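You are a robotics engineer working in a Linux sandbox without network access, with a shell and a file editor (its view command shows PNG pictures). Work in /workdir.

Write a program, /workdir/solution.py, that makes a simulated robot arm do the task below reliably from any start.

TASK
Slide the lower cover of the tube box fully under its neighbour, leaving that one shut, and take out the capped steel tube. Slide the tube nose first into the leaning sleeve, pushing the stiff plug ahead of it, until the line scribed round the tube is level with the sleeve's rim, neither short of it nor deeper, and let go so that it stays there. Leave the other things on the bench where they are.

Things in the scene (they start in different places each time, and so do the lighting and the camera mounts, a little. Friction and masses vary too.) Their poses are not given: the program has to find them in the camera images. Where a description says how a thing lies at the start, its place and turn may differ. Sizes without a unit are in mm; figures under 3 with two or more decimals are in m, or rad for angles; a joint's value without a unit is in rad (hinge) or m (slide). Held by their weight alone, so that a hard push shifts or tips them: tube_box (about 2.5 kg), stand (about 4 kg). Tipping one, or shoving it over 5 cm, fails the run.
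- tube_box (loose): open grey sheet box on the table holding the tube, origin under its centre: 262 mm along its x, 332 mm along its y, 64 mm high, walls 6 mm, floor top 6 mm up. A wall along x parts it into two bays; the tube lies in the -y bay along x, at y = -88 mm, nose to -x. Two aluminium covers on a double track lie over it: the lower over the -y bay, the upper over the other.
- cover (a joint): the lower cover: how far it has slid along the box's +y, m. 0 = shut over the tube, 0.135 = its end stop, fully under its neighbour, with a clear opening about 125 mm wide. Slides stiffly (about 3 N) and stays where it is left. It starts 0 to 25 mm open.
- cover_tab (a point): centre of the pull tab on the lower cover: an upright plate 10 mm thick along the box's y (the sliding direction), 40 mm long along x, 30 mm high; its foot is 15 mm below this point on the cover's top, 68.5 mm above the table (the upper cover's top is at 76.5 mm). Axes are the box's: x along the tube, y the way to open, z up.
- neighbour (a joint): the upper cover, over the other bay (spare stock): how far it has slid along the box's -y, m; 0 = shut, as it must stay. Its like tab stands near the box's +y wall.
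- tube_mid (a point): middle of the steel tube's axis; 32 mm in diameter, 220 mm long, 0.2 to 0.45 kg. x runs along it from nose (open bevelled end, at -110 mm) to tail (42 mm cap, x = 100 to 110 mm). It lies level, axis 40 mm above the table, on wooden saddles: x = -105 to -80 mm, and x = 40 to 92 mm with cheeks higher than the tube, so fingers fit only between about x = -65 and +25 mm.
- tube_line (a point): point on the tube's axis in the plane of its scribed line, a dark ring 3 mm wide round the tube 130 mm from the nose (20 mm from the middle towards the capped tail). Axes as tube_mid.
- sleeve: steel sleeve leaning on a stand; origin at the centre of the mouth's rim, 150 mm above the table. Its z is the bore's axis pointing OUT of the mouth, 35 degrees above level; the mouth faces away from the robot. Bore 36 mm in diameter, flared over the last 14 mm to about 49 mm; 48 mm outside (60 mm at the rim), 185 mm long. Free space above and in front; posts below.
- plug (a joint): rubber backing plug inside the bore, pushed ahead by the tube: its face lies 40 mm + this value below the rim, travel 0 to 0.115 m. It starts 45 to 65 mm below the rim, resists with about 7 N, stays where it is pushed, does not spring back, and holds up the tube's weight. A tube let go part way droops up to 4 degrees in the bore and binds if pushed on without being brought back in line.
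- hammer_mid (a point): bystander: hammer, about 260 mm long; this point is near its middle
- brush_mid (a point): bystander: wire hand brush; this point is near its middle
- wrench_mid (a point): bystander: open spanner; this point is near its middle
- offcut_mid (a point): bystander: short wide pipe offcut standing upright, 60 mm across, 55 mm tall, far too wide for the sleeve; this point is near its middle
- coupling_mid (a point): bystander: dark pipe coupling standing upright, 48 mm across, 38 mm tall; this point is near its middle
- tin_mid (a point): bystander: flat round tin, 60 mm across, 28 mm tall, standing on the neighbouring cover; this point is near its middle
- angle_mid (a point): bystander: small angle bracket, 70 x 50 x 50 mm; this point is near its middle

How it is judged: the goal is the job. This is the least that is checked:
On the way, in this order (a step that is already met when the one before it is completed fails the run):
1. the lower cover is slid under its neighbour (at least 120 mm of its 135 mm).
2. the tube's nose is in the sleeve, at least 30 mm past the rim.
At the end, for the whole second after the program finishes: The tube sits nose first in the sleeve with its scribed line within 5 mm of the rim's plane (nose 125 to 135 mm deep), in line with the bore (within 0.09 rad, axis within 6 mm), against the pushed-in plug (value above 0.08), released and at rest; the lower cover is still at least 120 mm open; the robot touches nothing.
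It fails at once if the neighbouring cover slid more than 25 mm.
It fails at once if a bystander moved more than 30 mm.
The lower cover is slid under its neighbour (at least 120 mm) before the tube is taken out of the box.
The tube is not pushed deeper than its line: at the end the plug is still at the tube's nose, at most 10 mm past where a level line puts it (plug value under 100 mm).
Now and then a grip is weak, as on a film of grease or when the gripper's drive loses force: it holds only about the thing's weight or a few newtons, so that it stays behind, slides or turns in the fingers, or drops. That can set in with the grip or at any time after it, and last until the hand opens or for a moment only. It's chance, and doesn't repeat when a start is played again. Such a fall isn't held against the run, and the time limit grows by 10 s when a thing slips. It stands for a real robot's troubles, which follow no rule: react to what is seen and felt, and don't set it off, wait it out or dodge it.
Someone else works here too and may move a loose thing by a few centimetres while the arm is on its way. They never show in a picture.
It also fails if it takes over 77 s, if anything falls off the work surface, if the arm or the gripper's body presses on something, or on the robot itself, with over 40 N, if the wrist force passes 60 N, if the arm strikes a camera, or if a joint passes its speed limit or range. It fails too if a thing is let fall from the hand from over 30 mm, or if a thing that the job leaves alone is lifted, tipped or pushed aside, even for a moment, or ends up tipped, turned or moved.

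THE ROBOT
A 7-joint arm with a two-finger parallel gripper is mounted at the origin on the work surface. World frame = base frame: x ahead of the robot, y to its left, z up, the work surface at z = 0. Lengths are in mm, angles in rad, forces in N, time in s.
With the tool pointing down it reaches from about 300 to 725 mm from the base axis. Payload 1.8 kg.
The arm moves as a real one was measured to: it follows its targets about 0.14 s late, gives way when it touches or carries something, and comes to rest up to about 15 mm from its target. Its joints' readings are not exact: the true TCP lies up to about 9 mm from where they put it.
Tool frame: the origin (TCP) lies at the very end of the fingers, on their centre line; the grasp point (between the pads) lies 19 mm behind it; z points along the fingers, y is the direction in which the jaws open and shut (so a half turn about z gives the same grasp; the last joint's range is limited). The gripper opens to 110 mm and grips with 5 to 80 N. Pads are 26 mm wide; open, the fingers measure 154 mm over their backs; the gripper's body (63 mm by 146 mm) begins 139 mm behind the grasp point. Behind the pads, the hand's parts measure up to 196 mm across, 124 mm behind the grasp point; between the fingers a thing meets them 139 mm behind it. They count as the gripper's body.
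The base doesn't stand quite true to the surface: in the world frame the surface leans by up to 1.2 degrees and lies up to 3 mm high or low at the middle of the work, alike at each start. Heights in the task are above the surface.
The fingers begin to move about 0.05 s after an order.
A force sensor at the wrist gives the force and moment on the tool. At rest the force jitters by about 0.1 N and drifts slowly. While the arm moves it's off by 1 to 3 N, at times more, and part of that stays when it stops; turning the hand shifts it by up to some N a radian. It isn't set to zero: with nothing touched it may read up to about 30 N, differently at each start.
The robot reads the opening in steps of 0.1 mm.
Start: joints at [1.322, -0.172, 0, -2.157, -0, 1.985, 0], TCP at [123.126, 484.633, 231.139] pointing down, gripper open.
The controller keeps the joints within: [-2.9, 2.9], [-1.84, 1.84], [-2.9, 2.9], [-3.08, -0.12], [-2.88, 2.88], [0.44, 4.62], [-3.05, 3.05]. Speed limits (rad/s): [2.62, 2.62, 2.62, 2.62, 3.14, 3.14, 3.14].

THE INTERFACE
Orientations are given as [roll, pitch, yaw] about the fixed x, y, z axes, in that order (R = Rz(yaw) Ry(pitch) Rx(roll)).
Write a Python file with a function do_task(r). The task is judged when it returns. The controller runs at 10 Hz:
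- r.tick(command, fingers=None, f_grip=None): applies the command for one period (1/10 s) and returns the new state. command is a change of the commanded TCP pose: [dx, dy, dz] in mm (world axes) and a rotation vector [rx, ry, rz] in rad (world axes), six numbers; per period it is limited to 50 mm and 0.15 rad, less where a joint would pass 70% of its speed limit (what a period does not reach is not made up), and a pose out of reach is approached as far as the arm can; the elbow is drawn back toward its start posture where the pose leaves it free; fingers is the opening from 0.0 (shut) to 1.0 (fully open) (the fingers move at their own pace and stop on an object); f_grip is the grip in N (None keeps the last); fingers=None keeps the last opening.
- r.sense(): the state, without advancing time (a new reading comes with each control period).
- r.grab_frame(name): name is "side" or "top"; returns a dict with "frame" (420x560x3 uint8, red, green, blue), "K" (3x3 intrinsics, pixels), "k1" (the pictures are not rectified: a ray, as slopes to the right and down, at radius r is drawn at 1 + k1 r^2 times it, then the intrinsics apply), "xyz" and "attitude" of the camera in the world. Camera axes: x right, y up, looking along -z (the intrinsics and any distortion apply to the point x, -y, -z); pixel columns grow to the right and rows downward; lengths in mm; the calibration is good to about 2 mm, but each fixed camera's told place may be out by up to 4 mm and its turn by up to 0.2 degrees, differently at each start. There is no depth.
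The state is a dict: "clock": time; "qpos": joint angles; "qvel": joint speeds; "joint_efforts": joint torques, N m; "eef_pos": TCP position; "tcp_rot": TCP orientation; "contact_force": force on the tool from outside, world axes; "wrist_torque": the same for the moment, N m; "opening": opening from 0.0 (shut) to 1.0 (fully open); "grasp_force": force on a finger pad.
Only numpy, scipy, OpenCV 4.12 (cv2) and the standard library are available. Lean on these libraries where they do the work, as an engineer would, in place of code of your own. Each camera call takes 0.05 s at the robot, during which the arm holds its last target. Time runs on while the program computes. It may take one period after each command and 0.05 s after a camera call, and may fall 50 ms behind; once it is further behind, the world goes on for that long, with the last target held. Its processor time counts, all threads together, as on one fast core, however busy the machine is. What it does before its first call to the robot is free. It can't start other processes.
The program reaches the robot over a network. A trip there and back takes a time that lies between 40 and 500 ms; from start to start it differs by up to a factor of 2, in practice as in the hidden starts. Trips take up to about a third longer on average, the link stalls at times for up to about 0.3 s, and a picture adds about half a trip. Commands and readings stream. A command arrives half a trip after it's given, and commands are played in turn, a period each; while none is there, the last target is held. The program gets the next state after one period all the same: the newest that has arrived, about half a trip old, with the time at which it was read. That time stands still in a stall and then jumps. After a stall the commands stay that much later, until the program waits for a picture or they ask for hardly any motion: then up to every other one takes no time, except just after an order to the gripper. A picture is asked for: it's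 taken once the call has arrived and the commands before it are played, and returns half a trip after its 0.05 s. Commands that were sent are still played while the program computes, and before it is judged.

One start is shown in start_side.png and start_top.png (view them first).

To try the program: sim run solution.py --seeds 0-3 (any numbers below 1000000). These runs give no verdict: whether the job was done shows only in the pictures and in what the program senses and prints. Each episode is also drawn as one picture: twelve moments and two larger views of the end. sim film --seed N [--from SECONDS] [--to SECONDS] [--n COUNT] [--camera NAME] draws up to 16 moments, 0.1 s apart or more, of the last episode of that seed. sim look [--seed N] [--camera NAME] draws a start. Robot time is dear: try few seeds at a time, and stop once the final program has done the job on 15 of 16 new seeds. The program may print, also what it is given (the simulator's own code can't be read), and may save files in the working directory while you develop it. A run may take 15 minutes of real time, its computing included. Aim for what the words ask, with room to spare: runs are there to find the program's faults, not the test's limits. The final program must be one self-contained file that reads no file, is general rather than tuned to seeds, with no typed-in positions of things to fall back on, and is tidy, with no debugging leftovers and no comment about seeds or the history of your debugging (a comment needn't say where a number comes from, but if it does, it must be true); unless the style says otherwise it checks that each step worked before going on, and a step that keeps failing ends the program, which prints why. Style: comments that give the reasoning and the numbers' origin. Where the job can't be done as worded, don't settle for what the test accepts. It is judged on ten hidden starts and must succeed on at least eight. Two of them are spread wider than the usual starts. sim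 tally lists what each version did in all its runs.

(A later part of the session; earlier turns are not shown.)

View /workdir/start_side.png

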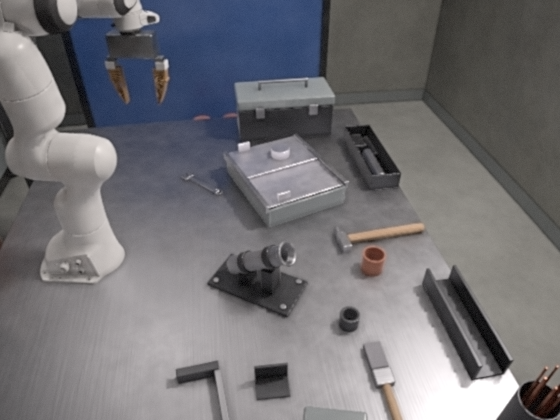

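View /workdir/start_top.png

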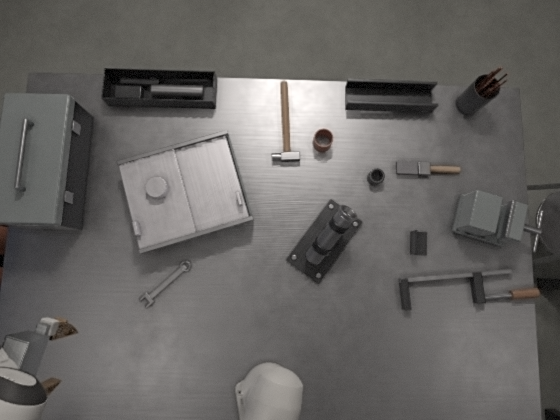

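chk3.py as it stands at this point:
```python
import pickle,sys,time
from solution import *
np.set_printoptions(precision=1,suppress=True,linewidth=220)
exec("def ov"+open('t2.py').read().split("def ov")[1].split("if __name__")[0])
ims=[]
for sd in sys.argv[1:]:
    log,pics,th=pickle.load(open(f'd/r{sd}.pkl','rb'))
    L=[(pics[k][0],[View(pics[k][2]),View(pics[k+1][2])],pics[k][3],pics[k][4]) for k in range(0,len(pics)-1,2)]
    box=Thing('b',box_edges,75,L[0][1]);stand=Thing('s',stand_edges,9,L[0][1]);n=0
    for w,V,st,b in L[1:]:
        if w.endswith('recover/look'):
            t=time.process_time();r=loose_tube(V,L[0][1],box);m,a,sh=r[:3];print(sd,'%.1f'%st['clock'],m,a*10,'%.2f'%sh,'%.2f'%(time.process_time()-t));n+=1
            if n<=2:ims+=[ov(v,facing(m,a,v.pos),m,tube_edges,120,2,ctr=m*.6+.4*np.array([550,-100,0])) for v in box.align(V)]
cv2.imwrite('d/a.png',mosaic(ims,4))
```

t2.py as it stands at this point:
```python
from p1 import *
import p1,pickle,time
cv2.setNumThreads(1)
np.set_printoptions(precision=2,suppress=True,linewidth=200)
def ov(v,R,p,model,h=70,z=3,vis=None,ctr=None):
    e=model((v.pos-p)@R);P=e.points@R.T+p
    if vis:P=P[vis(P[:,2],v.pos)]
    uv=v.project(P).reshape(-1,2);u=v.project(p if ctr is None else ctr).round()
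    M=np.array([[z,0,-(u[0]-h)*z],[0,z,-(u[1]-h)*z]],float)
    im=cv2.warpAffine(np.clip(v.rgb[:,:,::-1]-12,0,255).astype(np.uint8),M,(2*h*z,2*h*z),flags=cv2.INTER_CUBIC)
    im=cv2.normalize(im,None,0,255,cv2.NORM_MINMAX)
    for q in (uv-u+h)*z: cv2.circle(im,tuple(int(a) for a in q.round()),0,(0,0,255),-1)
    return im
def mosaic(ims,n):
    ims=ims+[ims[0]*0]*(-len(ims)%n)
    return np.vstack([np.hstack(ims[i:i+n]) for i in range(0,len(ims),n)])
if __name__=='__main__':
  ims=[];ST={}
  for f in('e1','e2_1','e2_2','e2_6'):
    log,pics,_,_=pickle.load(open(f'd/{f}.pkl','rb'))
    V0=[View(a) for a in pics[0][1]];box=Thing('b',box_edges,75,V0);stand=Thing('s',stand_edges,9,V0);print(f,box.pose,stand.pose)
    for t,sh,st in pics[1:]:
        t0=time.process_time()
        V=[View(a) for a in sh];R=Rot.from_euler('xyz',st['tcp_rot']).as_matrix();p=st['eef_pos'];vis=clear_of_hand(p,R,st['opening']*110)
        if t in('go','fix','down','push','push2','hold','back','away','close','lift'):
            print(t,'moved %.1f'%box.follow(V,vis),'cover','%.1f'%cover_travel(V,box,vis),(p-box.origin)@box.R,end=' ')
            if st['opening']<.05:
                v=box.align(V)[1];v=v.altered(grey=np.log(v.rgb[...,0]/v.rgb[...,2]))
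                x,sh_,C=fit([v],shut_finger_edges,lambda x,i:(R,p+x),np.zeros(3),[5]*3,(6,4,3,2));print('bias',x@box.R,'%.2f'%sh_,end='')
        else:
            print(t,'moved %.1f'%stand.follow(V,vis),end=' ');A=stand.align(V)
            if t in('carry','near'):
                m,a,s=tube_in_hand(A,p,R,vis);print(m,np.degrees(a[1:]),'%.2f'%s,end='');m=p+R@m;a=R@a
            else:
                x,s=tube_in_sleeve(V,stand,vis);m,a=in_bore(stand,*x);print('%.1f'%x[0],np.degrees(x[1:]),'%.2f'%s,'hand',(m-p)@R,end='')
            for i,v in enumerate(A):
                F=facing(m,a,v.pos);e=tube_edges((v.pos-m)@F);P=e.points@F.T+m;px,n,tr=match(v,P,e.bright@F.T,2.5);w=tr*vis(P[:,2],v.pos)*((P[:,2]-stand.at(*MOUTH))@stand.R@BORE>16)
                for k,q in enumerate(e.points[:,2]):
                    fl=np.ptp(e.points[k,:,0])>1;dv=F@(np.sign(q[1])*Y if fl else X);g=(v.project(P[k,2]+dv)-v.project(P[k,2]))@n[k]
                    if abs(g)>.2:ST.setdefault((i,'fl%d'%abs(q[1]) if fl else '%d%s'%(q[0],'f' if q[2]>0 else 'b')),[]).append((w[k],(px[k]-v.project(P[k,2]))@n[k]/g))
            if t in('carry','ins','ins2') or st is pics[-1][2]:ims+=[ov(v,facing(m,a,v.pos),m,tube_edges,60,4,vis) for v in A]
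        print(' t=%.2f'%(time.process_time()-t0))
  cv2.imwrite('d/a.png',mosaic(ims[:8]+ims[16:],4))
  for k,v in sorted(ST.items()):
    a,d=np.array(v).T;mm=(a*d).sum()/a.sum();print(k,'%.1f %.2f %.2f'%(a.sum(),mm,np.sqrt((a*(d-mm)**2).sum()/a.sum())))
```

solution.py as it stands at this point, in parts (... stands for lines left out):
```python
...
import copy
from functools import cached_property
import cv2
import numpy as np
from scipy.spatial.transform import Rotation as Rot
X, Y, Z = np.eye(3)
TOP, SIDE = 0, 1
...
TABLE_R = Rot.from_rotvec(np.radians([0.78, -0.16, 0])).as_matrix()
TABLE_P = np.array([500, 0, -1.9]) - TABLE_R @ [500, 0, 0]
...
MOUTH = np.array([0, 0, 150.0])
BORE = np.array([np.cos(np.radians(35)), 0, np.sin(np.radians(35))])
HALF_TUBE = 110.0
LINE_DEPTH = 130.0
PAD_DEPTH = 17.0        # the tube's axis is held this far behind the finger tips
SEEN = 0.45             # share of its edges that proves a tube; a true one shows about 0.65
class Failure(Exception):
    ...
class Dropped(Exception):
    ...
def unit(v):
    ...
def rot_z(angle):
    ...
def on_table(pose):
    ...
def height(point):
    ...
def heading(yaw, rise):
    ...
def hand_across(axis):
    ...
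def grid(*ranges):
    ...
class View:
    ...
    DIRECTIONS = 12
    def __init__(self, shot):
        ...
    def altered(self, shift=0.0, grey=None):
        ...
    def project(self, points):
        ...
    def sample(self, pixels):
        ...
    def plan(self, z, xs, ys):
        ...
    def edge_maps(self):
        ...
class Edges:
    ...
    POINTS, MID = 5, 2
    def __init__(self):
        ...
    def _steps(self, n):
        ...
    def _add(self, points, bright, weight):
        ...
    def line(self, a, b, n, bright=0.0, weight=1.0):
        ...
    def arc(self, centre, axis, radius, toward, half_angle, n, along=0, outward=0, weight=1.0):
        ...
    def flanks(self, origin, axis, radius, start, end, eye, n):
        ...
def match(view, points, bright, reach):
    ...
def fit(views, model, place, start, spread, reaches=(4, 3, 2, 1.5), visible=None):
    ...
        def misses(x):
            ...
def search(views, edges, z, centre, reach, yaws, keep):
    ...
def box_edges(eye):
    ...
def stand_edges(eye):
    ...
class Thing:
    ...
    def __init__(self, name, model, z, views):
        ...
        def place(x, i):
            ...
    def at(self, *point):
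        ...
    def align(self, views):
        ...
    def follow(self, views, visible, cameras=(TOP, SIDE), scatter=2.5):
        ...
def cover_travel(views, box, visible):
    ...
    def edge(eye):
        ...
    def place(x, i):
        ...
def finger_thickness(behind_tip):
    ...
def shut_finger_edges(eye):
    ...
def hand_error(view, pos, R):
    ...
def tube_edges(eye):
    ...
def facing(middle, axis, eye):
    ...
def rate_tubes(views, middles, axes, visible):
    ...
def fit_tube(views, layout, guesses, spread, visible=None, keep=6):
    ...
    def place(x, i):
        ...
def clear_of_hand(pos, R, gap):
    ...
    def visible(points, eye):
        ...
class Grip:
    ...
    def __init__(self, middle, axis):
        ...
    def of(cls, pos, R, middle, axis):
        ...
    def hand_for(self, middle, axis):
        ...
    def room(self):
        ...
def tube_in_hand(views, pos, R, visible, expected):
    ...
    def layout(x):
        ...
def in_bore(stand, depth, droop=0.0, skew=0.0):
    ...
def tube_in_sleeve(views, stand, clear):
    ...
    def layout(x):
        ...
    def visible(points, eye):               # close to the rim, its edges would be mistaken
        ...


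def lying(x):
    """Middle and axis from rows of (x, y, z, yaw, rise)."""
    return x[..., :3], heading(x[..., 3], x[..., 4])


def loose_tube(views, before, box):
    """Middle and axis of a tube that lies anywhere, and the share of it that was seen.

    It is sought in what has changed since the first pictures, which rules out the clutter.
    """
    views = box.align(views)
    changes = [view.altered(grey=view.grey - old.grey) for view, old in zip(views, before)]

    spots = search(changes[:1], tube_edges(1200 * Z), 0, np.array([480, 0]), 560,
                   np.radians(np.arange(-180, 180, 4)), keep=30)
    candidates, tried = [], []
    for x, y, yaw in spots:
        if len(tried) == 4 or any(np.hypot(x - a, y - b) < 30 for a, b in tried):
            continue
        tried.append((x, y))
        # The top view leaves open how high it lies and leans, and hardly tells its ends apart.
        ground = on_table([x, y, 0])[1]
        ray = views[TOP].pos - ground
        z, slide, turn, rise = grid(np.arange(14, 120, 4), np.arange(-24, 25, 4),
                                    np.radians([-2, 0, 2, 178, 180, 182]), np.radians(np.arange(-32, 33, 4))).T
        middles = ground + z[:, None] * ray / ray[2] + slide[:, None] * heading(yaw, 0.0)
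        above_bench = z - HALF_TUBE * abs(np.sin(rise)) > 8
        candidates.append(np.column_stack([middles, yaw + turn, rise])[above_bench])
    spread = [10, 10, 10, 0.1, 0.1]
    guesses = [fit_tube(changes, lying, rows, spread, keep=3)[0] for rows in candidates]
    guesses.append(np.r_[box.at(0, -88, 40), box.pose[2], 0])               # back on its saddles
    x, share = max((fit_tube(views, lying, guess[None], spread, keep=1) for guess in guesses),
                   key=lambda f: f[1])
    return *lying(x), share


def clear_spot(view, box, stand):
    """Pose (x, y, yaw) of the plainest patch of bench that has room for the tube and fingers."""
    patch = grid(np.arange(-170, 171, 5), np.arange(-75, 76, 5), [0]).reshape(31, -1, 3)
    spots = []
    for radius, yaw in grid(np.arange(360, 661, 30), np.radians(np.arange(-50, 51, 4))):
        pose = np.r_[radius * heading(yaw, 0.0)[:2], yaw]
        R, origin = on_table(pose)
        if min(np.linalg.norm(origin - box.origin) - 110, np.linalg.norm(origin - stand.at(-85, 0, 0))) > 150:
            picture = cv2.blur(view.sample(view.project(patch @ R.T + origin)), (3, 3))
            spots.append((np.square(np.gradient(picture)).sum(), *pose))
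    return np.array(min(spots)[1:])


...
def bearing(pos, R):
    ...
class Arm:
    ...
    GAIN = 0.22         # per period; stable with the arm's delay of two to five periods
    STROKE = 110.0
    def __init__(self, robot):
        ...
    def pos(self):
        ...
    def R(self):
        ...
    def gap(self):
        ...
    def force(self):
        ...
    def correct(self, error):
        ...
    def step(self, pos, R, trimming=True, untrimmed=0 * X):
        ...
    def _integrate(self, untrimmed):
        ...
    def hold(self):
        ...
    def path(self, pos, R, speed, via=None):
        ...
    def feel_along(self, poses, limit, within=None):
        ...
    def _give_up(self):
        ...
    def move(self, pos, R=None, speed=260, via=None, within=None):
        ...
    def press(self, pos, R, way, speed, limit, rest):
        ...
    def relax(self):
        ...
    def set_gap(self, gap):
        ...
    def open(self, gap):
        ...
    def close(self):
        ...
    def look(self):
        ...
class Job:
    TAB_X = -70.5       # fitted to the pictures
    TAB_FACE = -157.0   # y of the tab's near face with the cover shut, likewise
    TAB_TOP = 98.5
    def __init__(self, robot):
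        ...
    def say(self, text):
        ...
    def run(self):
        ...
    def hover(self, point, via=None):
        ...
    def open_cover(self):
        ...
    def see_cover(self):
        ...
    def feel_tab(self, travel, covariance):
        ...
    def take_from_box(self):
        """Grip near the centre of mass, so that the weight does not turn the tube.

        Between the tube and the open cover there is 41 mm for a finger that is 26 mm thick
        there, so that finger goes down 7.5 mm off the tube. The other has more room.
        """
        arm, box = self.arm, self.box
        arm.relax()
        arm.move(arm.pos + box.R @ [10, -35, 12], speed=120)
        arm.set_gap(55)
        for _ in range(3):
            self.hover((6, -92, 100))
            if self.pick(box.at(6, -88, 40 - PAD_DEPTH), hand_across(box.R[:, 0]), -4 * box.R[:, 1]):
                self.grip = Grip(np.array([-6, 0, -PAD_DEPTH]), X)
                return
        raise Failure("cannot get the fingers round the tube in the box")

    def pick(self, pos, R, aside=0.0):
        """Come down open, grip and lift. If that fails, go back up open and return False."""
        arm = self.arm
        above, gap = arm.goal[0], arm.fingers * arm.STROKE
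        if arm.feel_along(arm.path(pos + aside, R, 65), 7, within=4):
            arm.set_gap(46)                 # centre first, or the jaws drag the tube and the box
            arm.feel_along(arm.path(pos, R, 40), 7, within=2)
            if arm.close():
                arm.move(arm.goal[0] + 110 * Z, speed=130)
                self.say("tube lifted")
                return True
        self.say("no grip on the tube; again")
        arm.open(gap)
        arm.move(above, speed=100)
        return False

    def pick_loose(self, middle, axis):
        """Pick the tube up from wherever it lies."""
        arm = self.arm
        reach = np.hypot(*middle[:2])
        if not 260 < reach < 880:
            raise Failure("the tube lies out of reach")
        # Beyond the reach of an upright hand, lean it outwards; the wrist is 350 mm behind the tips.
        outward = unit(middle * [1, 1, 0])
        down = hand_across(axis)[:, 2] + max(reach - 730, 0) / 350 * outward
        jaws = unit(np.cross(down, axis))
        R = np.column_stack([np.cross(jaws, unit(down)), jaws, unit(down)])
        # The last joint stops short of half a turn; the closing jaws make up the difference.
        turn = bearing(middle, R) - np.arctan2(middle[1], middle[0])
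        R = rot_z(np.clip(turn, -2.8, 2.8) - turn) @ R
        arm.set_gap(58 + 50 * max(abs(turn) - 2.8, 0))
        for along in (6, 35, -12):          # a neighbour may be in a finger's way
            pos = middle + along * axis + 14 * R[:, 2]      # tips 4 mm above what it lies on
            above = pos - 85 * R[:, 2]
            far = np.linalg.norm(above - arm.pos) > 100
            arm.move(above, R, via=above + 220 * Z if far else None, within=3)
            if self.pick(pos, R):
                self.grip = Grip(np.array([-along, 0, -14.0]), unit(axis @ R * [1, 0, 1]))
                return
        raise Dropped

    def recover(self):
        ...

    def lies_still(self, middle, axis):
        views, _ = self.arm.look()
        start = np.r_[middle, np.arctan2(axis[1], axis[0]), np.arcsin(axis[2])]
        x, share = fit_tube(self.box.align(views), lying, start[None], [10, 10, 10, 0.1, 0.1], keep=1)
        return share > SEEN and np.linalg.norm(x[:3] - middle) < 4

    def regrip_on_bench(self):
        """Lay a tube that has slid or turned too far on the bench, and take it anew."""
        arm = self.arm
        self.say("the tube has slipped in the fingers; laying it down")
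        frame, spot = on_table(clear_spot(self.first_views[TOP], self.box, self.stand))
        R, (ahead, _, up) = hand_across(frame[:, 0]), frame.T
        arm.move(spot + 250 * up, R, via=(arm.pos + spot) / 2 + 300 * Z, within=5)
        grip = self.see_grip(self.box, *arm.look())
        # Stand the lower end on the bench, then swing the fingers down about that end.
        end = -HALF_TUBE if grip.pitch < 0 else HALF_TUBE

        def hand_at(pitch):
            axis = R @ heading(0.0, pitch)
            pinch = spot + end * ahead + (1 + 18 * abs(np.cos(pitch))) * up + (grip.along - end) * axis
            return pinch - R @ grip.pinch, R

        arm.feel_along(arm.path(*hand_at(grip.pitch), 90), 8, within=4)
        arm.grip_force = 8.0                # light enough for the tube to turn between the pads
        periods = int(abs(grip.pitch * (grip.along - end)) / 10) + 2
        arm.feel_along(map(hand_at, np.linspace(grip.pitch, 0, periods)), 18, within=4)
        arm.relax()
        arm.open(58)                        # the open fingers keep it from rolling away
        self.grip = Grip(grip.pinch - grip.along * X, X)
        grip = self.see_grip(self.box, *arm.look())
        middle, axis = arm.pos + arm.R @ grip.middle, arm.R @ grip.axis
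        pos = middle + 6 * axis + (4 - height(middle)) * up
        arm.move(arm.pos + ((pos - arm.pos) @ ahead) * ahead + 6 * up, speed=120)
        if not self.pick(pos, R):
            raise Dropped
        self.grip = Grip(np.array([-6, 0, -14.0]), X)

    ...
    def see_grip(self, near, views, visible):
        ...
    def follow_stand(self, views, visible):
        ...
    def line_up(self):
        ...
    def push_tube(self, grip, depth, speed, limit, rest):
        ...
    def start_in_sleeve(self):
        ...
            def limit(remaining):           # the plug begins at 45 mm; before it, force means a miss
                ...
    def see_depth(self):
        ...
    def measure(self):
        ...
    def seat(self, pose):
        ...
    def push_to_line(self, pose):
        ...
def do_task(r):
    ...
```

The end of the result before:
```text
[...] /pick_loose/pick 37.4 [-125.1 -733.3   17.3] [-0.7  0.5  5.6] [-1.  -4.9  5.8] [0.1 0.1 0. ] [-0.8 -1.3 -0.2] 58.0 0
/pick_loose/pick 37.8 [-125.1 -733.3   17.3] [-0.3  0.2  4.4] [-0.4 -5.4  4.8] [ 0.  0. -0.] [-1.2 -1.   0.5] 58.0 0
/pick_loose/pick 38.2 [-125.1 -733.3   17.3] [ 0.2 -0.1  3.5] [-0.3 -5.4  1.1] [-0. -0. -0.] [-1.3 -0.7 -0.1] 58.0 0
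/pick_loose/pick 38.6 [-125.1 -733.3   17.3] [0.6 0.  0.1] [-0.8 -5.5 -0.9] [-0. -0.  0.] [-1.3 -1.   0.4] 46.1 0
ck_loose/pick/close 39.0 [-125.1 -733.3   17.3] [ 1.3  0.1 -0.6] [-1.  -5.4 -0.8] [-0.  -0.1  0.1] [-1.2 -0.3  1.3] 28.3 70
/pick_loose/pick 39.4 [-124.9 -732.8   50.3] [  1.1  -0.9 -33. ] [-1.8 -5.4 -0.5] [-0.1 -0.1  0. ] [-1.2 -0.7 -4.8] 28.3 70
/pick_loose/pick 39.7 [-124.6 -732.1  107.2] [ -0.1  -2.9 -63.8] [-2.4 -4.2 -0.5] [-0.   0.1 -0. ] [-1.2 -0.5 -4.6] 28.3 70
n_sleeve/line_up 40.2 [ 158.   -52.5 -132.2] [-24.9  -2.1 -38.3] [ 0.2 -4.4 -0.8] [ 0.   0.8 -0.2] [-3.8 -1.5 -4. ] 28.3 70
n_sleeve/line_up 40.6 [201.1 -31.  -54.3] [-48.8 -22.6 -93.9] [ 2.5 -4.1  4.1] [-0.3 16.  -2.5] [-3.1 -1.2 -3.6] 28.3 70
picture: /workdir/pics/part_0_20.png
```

```bash
cd /workdir; python3 - <<'E'
exec(open('ed.py').read())
i=s.index("def loose_tube(");j=s.index("def clear_spot")
s=s[:i]+'''def likeness(view, x, share):
    """A fit's share, cut to half unless it has a bright crest and the scribed line.

    Shadows and the gap under the cover have a tube's outline too, but neither of these.
    """
    middle, axis = lying(x)
    strip = grid(np.arange(-100, 96), np.arange(-16, 17), [0]).reshape(33, -1, 3)
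    strip[..., 2] = np.sqrt(16 ** 2 - strip[..., 1] ** 2)
    picture = view.sample(view.project(strip @ facing(middle, axis, view.pos).T + middle))
    across, along = np.median(picture, 1), picture[7:26].mean(0)
    crest = max(across[k] - max(across[:k].min(), across[k:].min()) for k in range(6, 27))
    line = min(along[111:115].mean(), along[126:130].mean()) - along[117:124].min()
    return share * (0.5 + 0.25 * np.clip([crest / 0.1, line / 0.08], 0, 1).sum())


def loose_tube(views, before, box):
    """Pose (x, y, z, yaw, rise) of a tube that lies anywhere, and how much it looks like one."""
    top = views[TOP]
    # Search what has changed since the first picture, which rules out the clutter.
    change = top.altered(grey=top.grey - before.grey)
    spots = []
    for spot in search([change], tube_edges(1200 * Z), 0, np.array([480, 0]), 560,
                       np.radians(np.arange(-180, 180, 4)), keep=120):
        if len(spots) < 7 and all(np.linalg.norm(spot[:2] - other[:2]) > 45 for other in spots):
            spots.append(spot)

    def around(point, yaw, heights, slides, asides, turns, rises):
        """Guesses that all appear near the same point from above."""
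        z, slide, aside, turn, rise = grid(heights, slides, asides, np.radians(turns), np.radians(rises)).T
        ray = top.pos - point
        middles = (point + (z - height(point))[:, None] * ray / ray[2]
                   + np.column_stack([slide, aside, 0 * z]) @ rot_z(yaw).T)
        return np.column_stack([middles, yaw + turn, rise])[z - HALF_TUBE * abs(np.sin(rise)) > 8]

    def best_of(cameras, guesses, spread):
        x, share = fit_tube(cameras, lying, guesses, spread, keep=3)
        return likeness(top, x, share), x

    # First from above alone; then both cameras tell how high the likeliest lie and how they lean.
    flat = [best_of([top], around(on_table(spot)[1], spot[2], [18, 80], np.arange(-40, 41, 4),
                                  np.arange(-21, 22, 3), [-3, 0, 3, 177, 180, 183], [0]),
                    [10, 10, 10, 0.1, 0.02]) for spot in spots]
    likeliest = [x for _, x in sorted(flat, key=lambda f: -f[0])[:2]]
    guesses = [around(x[:3], x[3], np.arange(16, 120, 4), [-4, 0, 4], [0], [-4, -2, 0, 2, 4],
                      np.arange(-32, 33, 2)) for x in likeliest]
    guesses.append(np.r_[box.at(0, -88, 40), box.pose[2], 0] + grid(*[[-4, 0, 4]] * 3, [0], [0]))
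    score, x = max((best_of(views, rows, [10, 10, 10, 0.1, 0.1]) for rows in guesses), key=lambda f: f[0])
    return x, score


def hand_clearance(pos, R, gap, box, stand):
    """Distance from the open hand to the sleeve, its posts, and the box's walls and saddles."""
    x, side, behind, out = grid([-13, 13], [-1, 1], np.arange(4, 160, 12), [0, 1]).T
    fingers = np.column_stack([x, side * (gap / 2 + out * finger_thickness(behind)), -behind])
    points = np.vstack([fingers, grid([-32, 32], np.arange(-75, 76, 25), [-158])]) @ R.T + pos
    local = (points - stand.origin) @ stand.R
    depth = np.clip((MOUTH - local) @ BORE, 0, 185)
    sleeve = np.linalg.norm(local - MOUTH + depth[:, None] * BORE, axis=1) - 30

    def to_block(local, low, high):
        return np.maximum(low - local, local - high).max(1)

    in_box = (points - box.origin) @ box.R
    walls = np.maximum(to_block(in_box, [-138, -166, 0], [138, 166, 80]),
                       -to_block(in_box, [-125, -160, -99], [125, -31, 999]))
    return np.min([sleeve, to_block(local, [-125, -27, 0], [-30, 27, 70]), walls,
                   to_block(in_box, [40, -114, 0], [92, -62, 60]),
                   to_block(in_box, [-105, -114, 0], [-80, -62, 40])])


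'''+s[j:]
rep('''        if arm.feel_along(arm.path(pos + aside, R, 65), 7, within=4):
            arm.set_gap(46)                 # centre first, or the jaws drag the tube and the box
            arm.feel_along(arm.path(pos, R, 40), 7, within=2)
            if arm.close():
                arm.move(arm.goal[0] + 110 * Z, speed=130)
''','''        arm.feel_along(arm.path(pos + aside, R, 65), 5, within=4)
        if (pos - arm.pos) @ R[:, 2] < 7:   # deep enough, even if the tips touch the bench
            arm.set_gap(46)                 # centre first, or the jaws drag the tube and the box
            arm.feel_along(arm.path(pos, R, 40), 4, within=2.5)
            if arm.close():
                arm.move(arm.goal[0] + (lift_to - height(pos)) * Z, speed=150)
''')
rep("def pick(self, pos, R, aside=0.0):","def pick(self, pos, R, lift_to, aside=0.0):")
rep("hand_across(box.R[:, 0]), -4 * box.R[:, 1]):","hand_across(box.R[:, 0]), 135, -4 * box.R[:, 1]):")
i=s.index("        arm.set_gap(58 + 50");j=s.index("    def regrip_on_bench")
s=s[:i]+'''        gap = 56 + 50 * max(abs(turn) - 2.8, 0)
        arm.set_gap(gap)

        def grip_at(along):                 # tips 4 mm above what the tube lies on
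            return middle + along * axis + 12 * R[:, 2]

        def merit(along):                   # clear of box and stand, else near the centre of mass
            clearance = hand_clearance(grip_at(along), R, gap, self.box, self.stand)
            return min(clearance, 10) - abs(along - 8) / 20

        # Other neighbours are found by touch, and then another place is tried.
        for along in sorted((-15, 6, 30, 55, 78), key=merit, reverse=True)[:3]:
            above = grip_at(along) - 100 * R[:, 2]
            if np.linalg.norm(above - arm.pos) > 120:
                arm.move(above + 130 * Z, R, via=(arm.pos + above) / 2 + 160 * Z)
            if (arm.feel_along(arm.path(above, R, 150), 8, within=4)
                    and self.pick(grip_at(along), R, 215)):     # lifted higher than the sleeve
                self.grip = Grip(np.array([-along, 0, -12.0]), unit(axis @ R * [1, 0, 1]))
                return
        raise Dropped

    def recover(self):
        """Get the arm out of the pictures and find the tube. Returns its pose if in the sleeve."""
        arm = self.arm
        arm.relax()
        arm.set_gap(62)
        arm.move(arm.pos - 40 * arm.R[:, 2], speed=150)
        arm.move(*self.lookout, speed=290, via=(arm.pos + self.lookout[0]) / 2 + 220 * Z)
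        for _ in range(5):
            views, visible = arm.look()
            self.box.follow(views, visible)
            self.stand.follow(views, visible)
            pose, share = tube_in_sleeve(views, self.stand, visible)
            x, score = loose_tube(self.box.align(views), self.first_views[TOP], self.box)
            if share > max(SEEN, score):
                return pose
            if score > SEEN:                # a second look tells whether it still rolls
                views = self.box.align(arm.look()[0])
                again, share = fit_tube(views, lying, x[None], [10, 10, 10, 0.1, 0.1], keep=1)
                if share > SEEN and np.linalg.norm(again[:3] - x[:3]) < 4:
                    self.say(f"tube found at {again[:3].round()}")
                    return self.pick_loose(*lying(again))
        raise Failure("cannot find the tube at rest anywhere")

'''+s[j:]
rep("if not self.pick(pos, R):","if not self.pick(pos, R, 215):")
save()
E
sed -i 's/r=loose_tube(V,L\[0\]\[1\],box);m,a,sh=r\[:3\]/x,sh=loose_tube(box.align(V),L[0][1][0],box);m,a=lying(x);vis=clear_of_hand(st["eef_pos"],np.diag([1.,-1,-1]),60);stand.follow(V,vis);print("sleeve %.2f"%tube_in_sleeve(V,stand,vis)[1],[round(float(hand_clearance(m+g*a+12*hand_across(a)[:,2],hand_across(a),56,box,stand))) for g in (-15,6,30,55,78)],end=" ")/' chk3.py; OMP_NUM_THREADS=1 python3 chk3.py 20a 21a 22a 23a 24a
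```

View /workdir/d/a.png

```text
sleeve 0.27 [65, 86, 110, 135, 157] 20a 25.5 [ 547.  -310.9    9.4] [ 8.6 -5.1  0.1] 0.76 2.62
sleeve 0.28 [65, 86, 110, 135, 158] 20a 45.2 [ 550.9 -303.5    9.5] [ 8.7 -5.   0. ] 0.71 2.19
sleeve 0.29 [53, 74, 98, 123, 146] 20a 48.0 [ 553.8 -304.9    9.5] [ 8.2 -5.6  1. ] 0.72 2.00
sleeve 0.29 [59, 80, 104, 129, 152] 20a 51.3 [ 552.2 -306.    11.8] [ 8.4 -5.3  0.6] 0.71 2.21
sleeve 0.28 [57, 78, 102, 127, 150] 20a 53.2 [ 552.4 -306.2   11.6] [ 8.4 -5.4  0.7] 0.73 2.02
sleeve 0.29 [-22, -23, -25, -25, -17] 21a 24.2 [ 563.  -288.7   11.1] [ 9.2 -3.9 -0.1] 0.65 2.05
sleeve 0.36 [-7, -7, -7, -7, -3] 21a 46.5 [ 563.  -287.6   16.3] [ 9.2 -3.8  0.3] 0.65 2.03
sleeve 0.32 [-6, -7, -7, -6, -4] 21a 64.8 [ 563.  -287.2   16.7] [ 9.2 -3.8  0.6] 0.61 2.10
sleeve 0.33 [-36, -37, -39, -40, -40] 22a 25.4 [467.5 180.7  28.4] [-9.8 -2.  -0.7] 0.50 2.11
sleeve 0.34 [58, 79, 103, 128, 144] 22a 44.0 [ 596.5 -144.3   13.2] [ 9.6 -2.8  0.5] 0.58 1.99
sleeve 0.31 [59, 80, 104, 129, 144] 22a 63.8 [ 595.8 -144.    13.2] [ 9.6 -2.7  0.4] 0.57 2.07
sleeve 0.22 [153, 173, 196, 220, 243] 23a 27.6 [ 565.5 -416.5   23.9] [ 7.1 -6.8 -1.5] 0.54 2.30
sleeve 0.12 [3, 3, -11, -11, -11] 24a 21.8 [521.4  80.2  29.9] [ 8.5 -5.3  0.1] 0.51 2.19
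```

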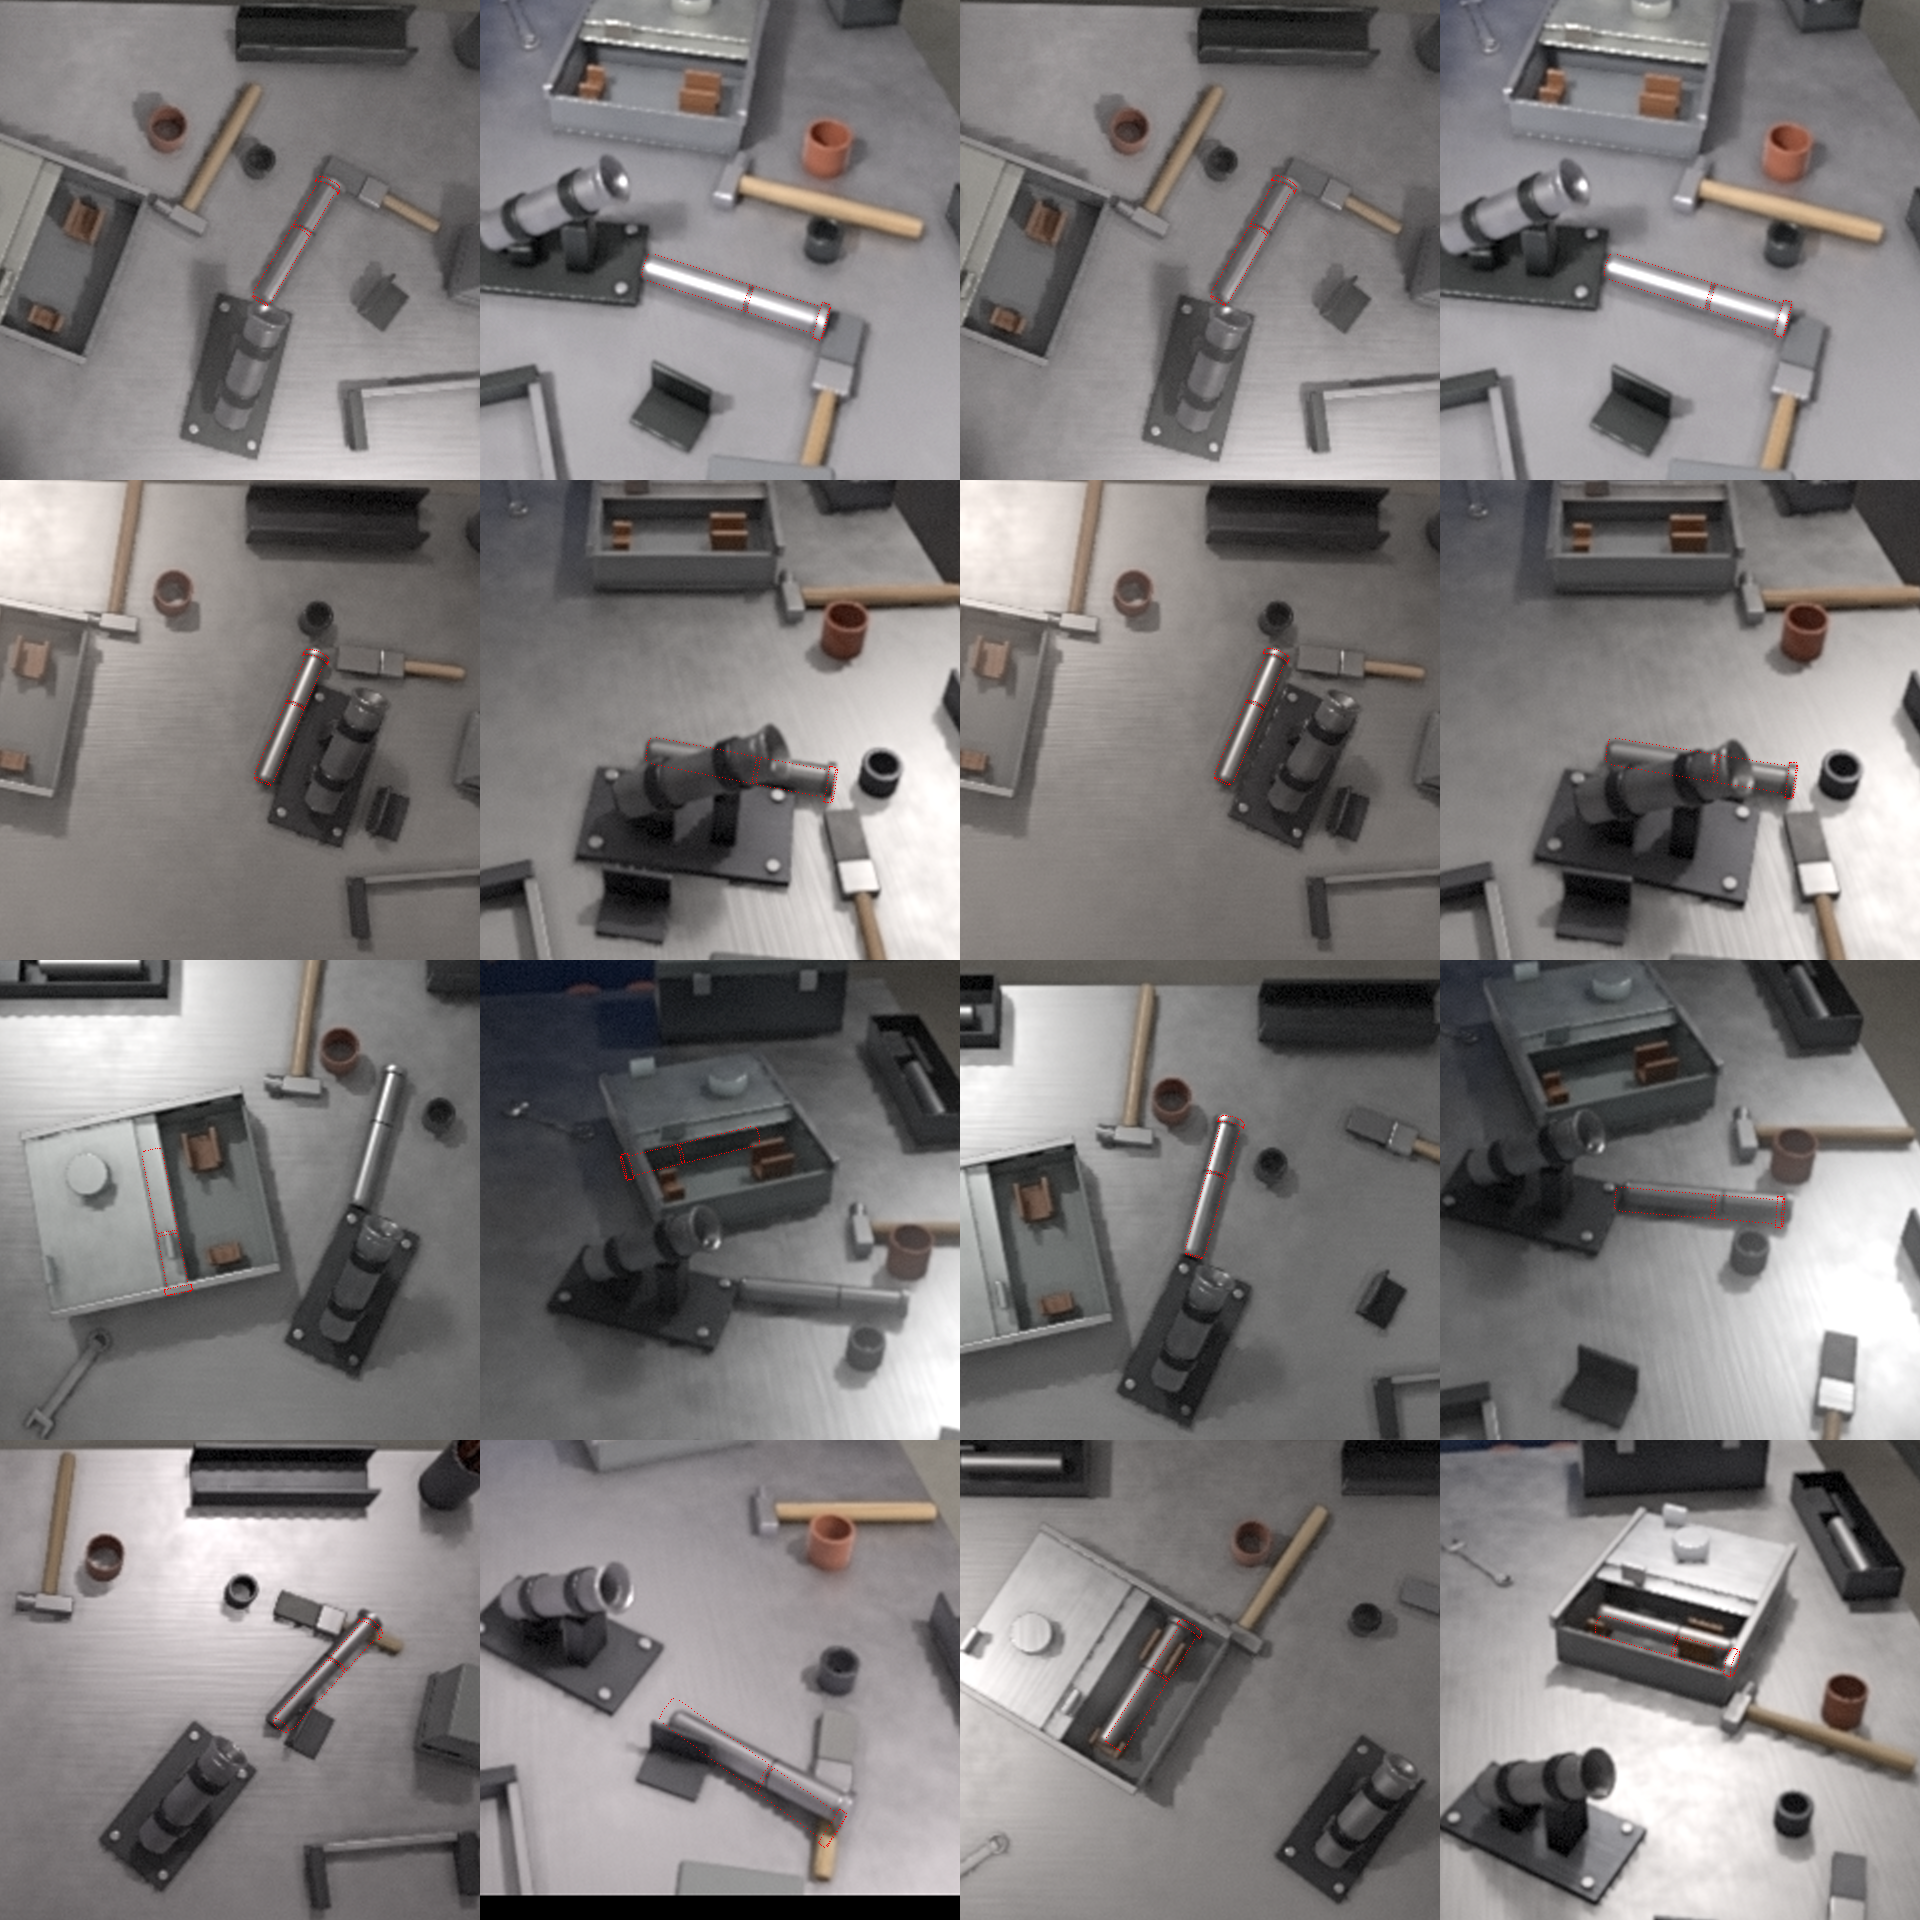

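```bash
cd /workdir; cat > chk4.py <<'E'
import pickle,sys,time,solution
from solution import *
np.set_printoptions(precision=2,suppress=True,linewidth=220)
exec("def ov"+open('t2.py').read().split("def ov")[1].split("if __name__")[0])
ims=[]
for sd,x0 in(('22a',[596,-146,15,-.27,0]),('23a',[565,-416,22,-.76,0]),('24a',[513,93,40,-.52,0]),('21a',[563,-288,14,-.39,0])):
    log,pics,th=pickle.load(open(f'd/r{sd}.pkl','rb'))
    L=[(pics[k][0],[View(pics[k][2]),View(pics[k+1][2])],pics[k][3],pics[k][4]) for k in range(0,len(pics)-1,2)]
    box=Thing('b',box_edges,75,L[0][1])
    V=box.align([l for l in L if l[0].endswith('recover/look')][0][1])
    G=x0+grid(*[np.arange(-12,13,3)]*3,np.radians([-4,-2,0,2,4]),np.radians(np.arange(-9,10,3)))
    m,a=lying(G);sc=rate_tubes(V,m,a,None);res=[]
    for n in range(14):
        k=sc.argmax();x,sh=fit_tube(V,lying,G[k][None],[10,10,10,.1,.1],keep=1);res.append((sh,likeness(V[0],x,sh),likeness(V[1],x,sh),n,sc[k],*x));sc[np.linalg.norm(m-m[k],axis=1)+100*np.linalg.norm(a-a[k],axis=1)<7]=-9
    res=np.array(sorted(res)[::-1]);print(sd);print(res[:6]);m,a=lying(res[0,5:]);ims+=[ov(v,facing(m,a,v.pos),m,tube_edges,60,4) for v in V]
cv2.imwrite('d/a.png',mosaic(ims,4))
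E
OMP_NUM_THREADS=1 python3 chk4.py
```

View /workdir/d/a.png

```text
22a
[[   0.6     0.6     0.3     6.      1.05  598.88 -144.77    0.61   -0.27   -0.01]
 [   0.59    0.59    0.3    13.      1.04  598.17 -144.61   -0.41   -0.27   -0.03]
 [   0.58    0.58    0.29    3.      1.05  598.39 -144.57    2.15   -0.27    0.01]
 [   0.57    0.57    0.29   10.      1.05  599.52 -144.99    2.43   -0.27    0.02]
 [   0.57    0.57    0.29    4.      1.05  598.65 -144.72    2.09   -0.27    0.02]
 [   0.54    0.41    0.29    7.      1.05  593.24 -152.99   11.88   -0.29    0.05]]
23a
[[   0.63    0.63    0.63    8.      1.06  574.56 -411.31   19.84   -0.75    0.07]
 [   0.63    0.63    0.63    3.      1.07  574.22 -411.4    17.78   -0.76    0.06]
 [   0.63    0.63    0.63    0.      1.08  574.17 -411.31   18.38   -0.76    0.06]
 [   0.62    0.62    0.62    1.      1.07  574.1  -411.24   18.71   -0.76    0.06]
 [   0.62    0.62    0.62   12.      1.06  573.51 -410.8    18.82   -0.76    0.04]
 [   0.59    0.59    0.59    7.      1.06  570.46 -411.38   23.45   -0.67   -0.11]]
24a
[[  0.62   0.62   0.62   3.     1.08 525.3   84.36  45.08  -0.54   0.02]
 [  0.62   0.62   0.46  12.     1.06 522.1   88.41  35.93  -0.52  -0.12]
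 [  0.6    0.56   0.3    9.     1.06 519.85  80.94  32.58  -0.54  -0.06]
 [  0.58   0.58   0.29  10.     1.06 523.11  88.8   29.74  -0.53  -0.04]
 [  0.57   0.57   0.32   7.     1.07 522.2   89.36  33.6   -0.5   -0.14]
 [  0.56   0.52   0.33   1.     1.09 521.15  80.21  29.97  -0.55   0.01]]
21a
[[   0.63    0.63    0.34    6.      1.    560.07 -296.32   14.62   -0.37    0.11]
 [   0.63    0.63    0.32   11.      0.99  560.22 -295.49   18.24   -0.37    0.04]
 [   0.63    0.63    0.33    2.      1.01  560.14 -296.35   14.69   -0.37    0.11]
 [   0.63    0.63    0.33    1.      1.01  558.35 -295.65   13.59   -0.38    0.11]
 [   0.62    0.62    0.32    5.      1.    558.33 -295.58   13.7    -0.37    0.11]
 [   0.59    0.59    0.31    9.      0.99  561.72 -288.57    7.88   -0.41   -0.06]]
```

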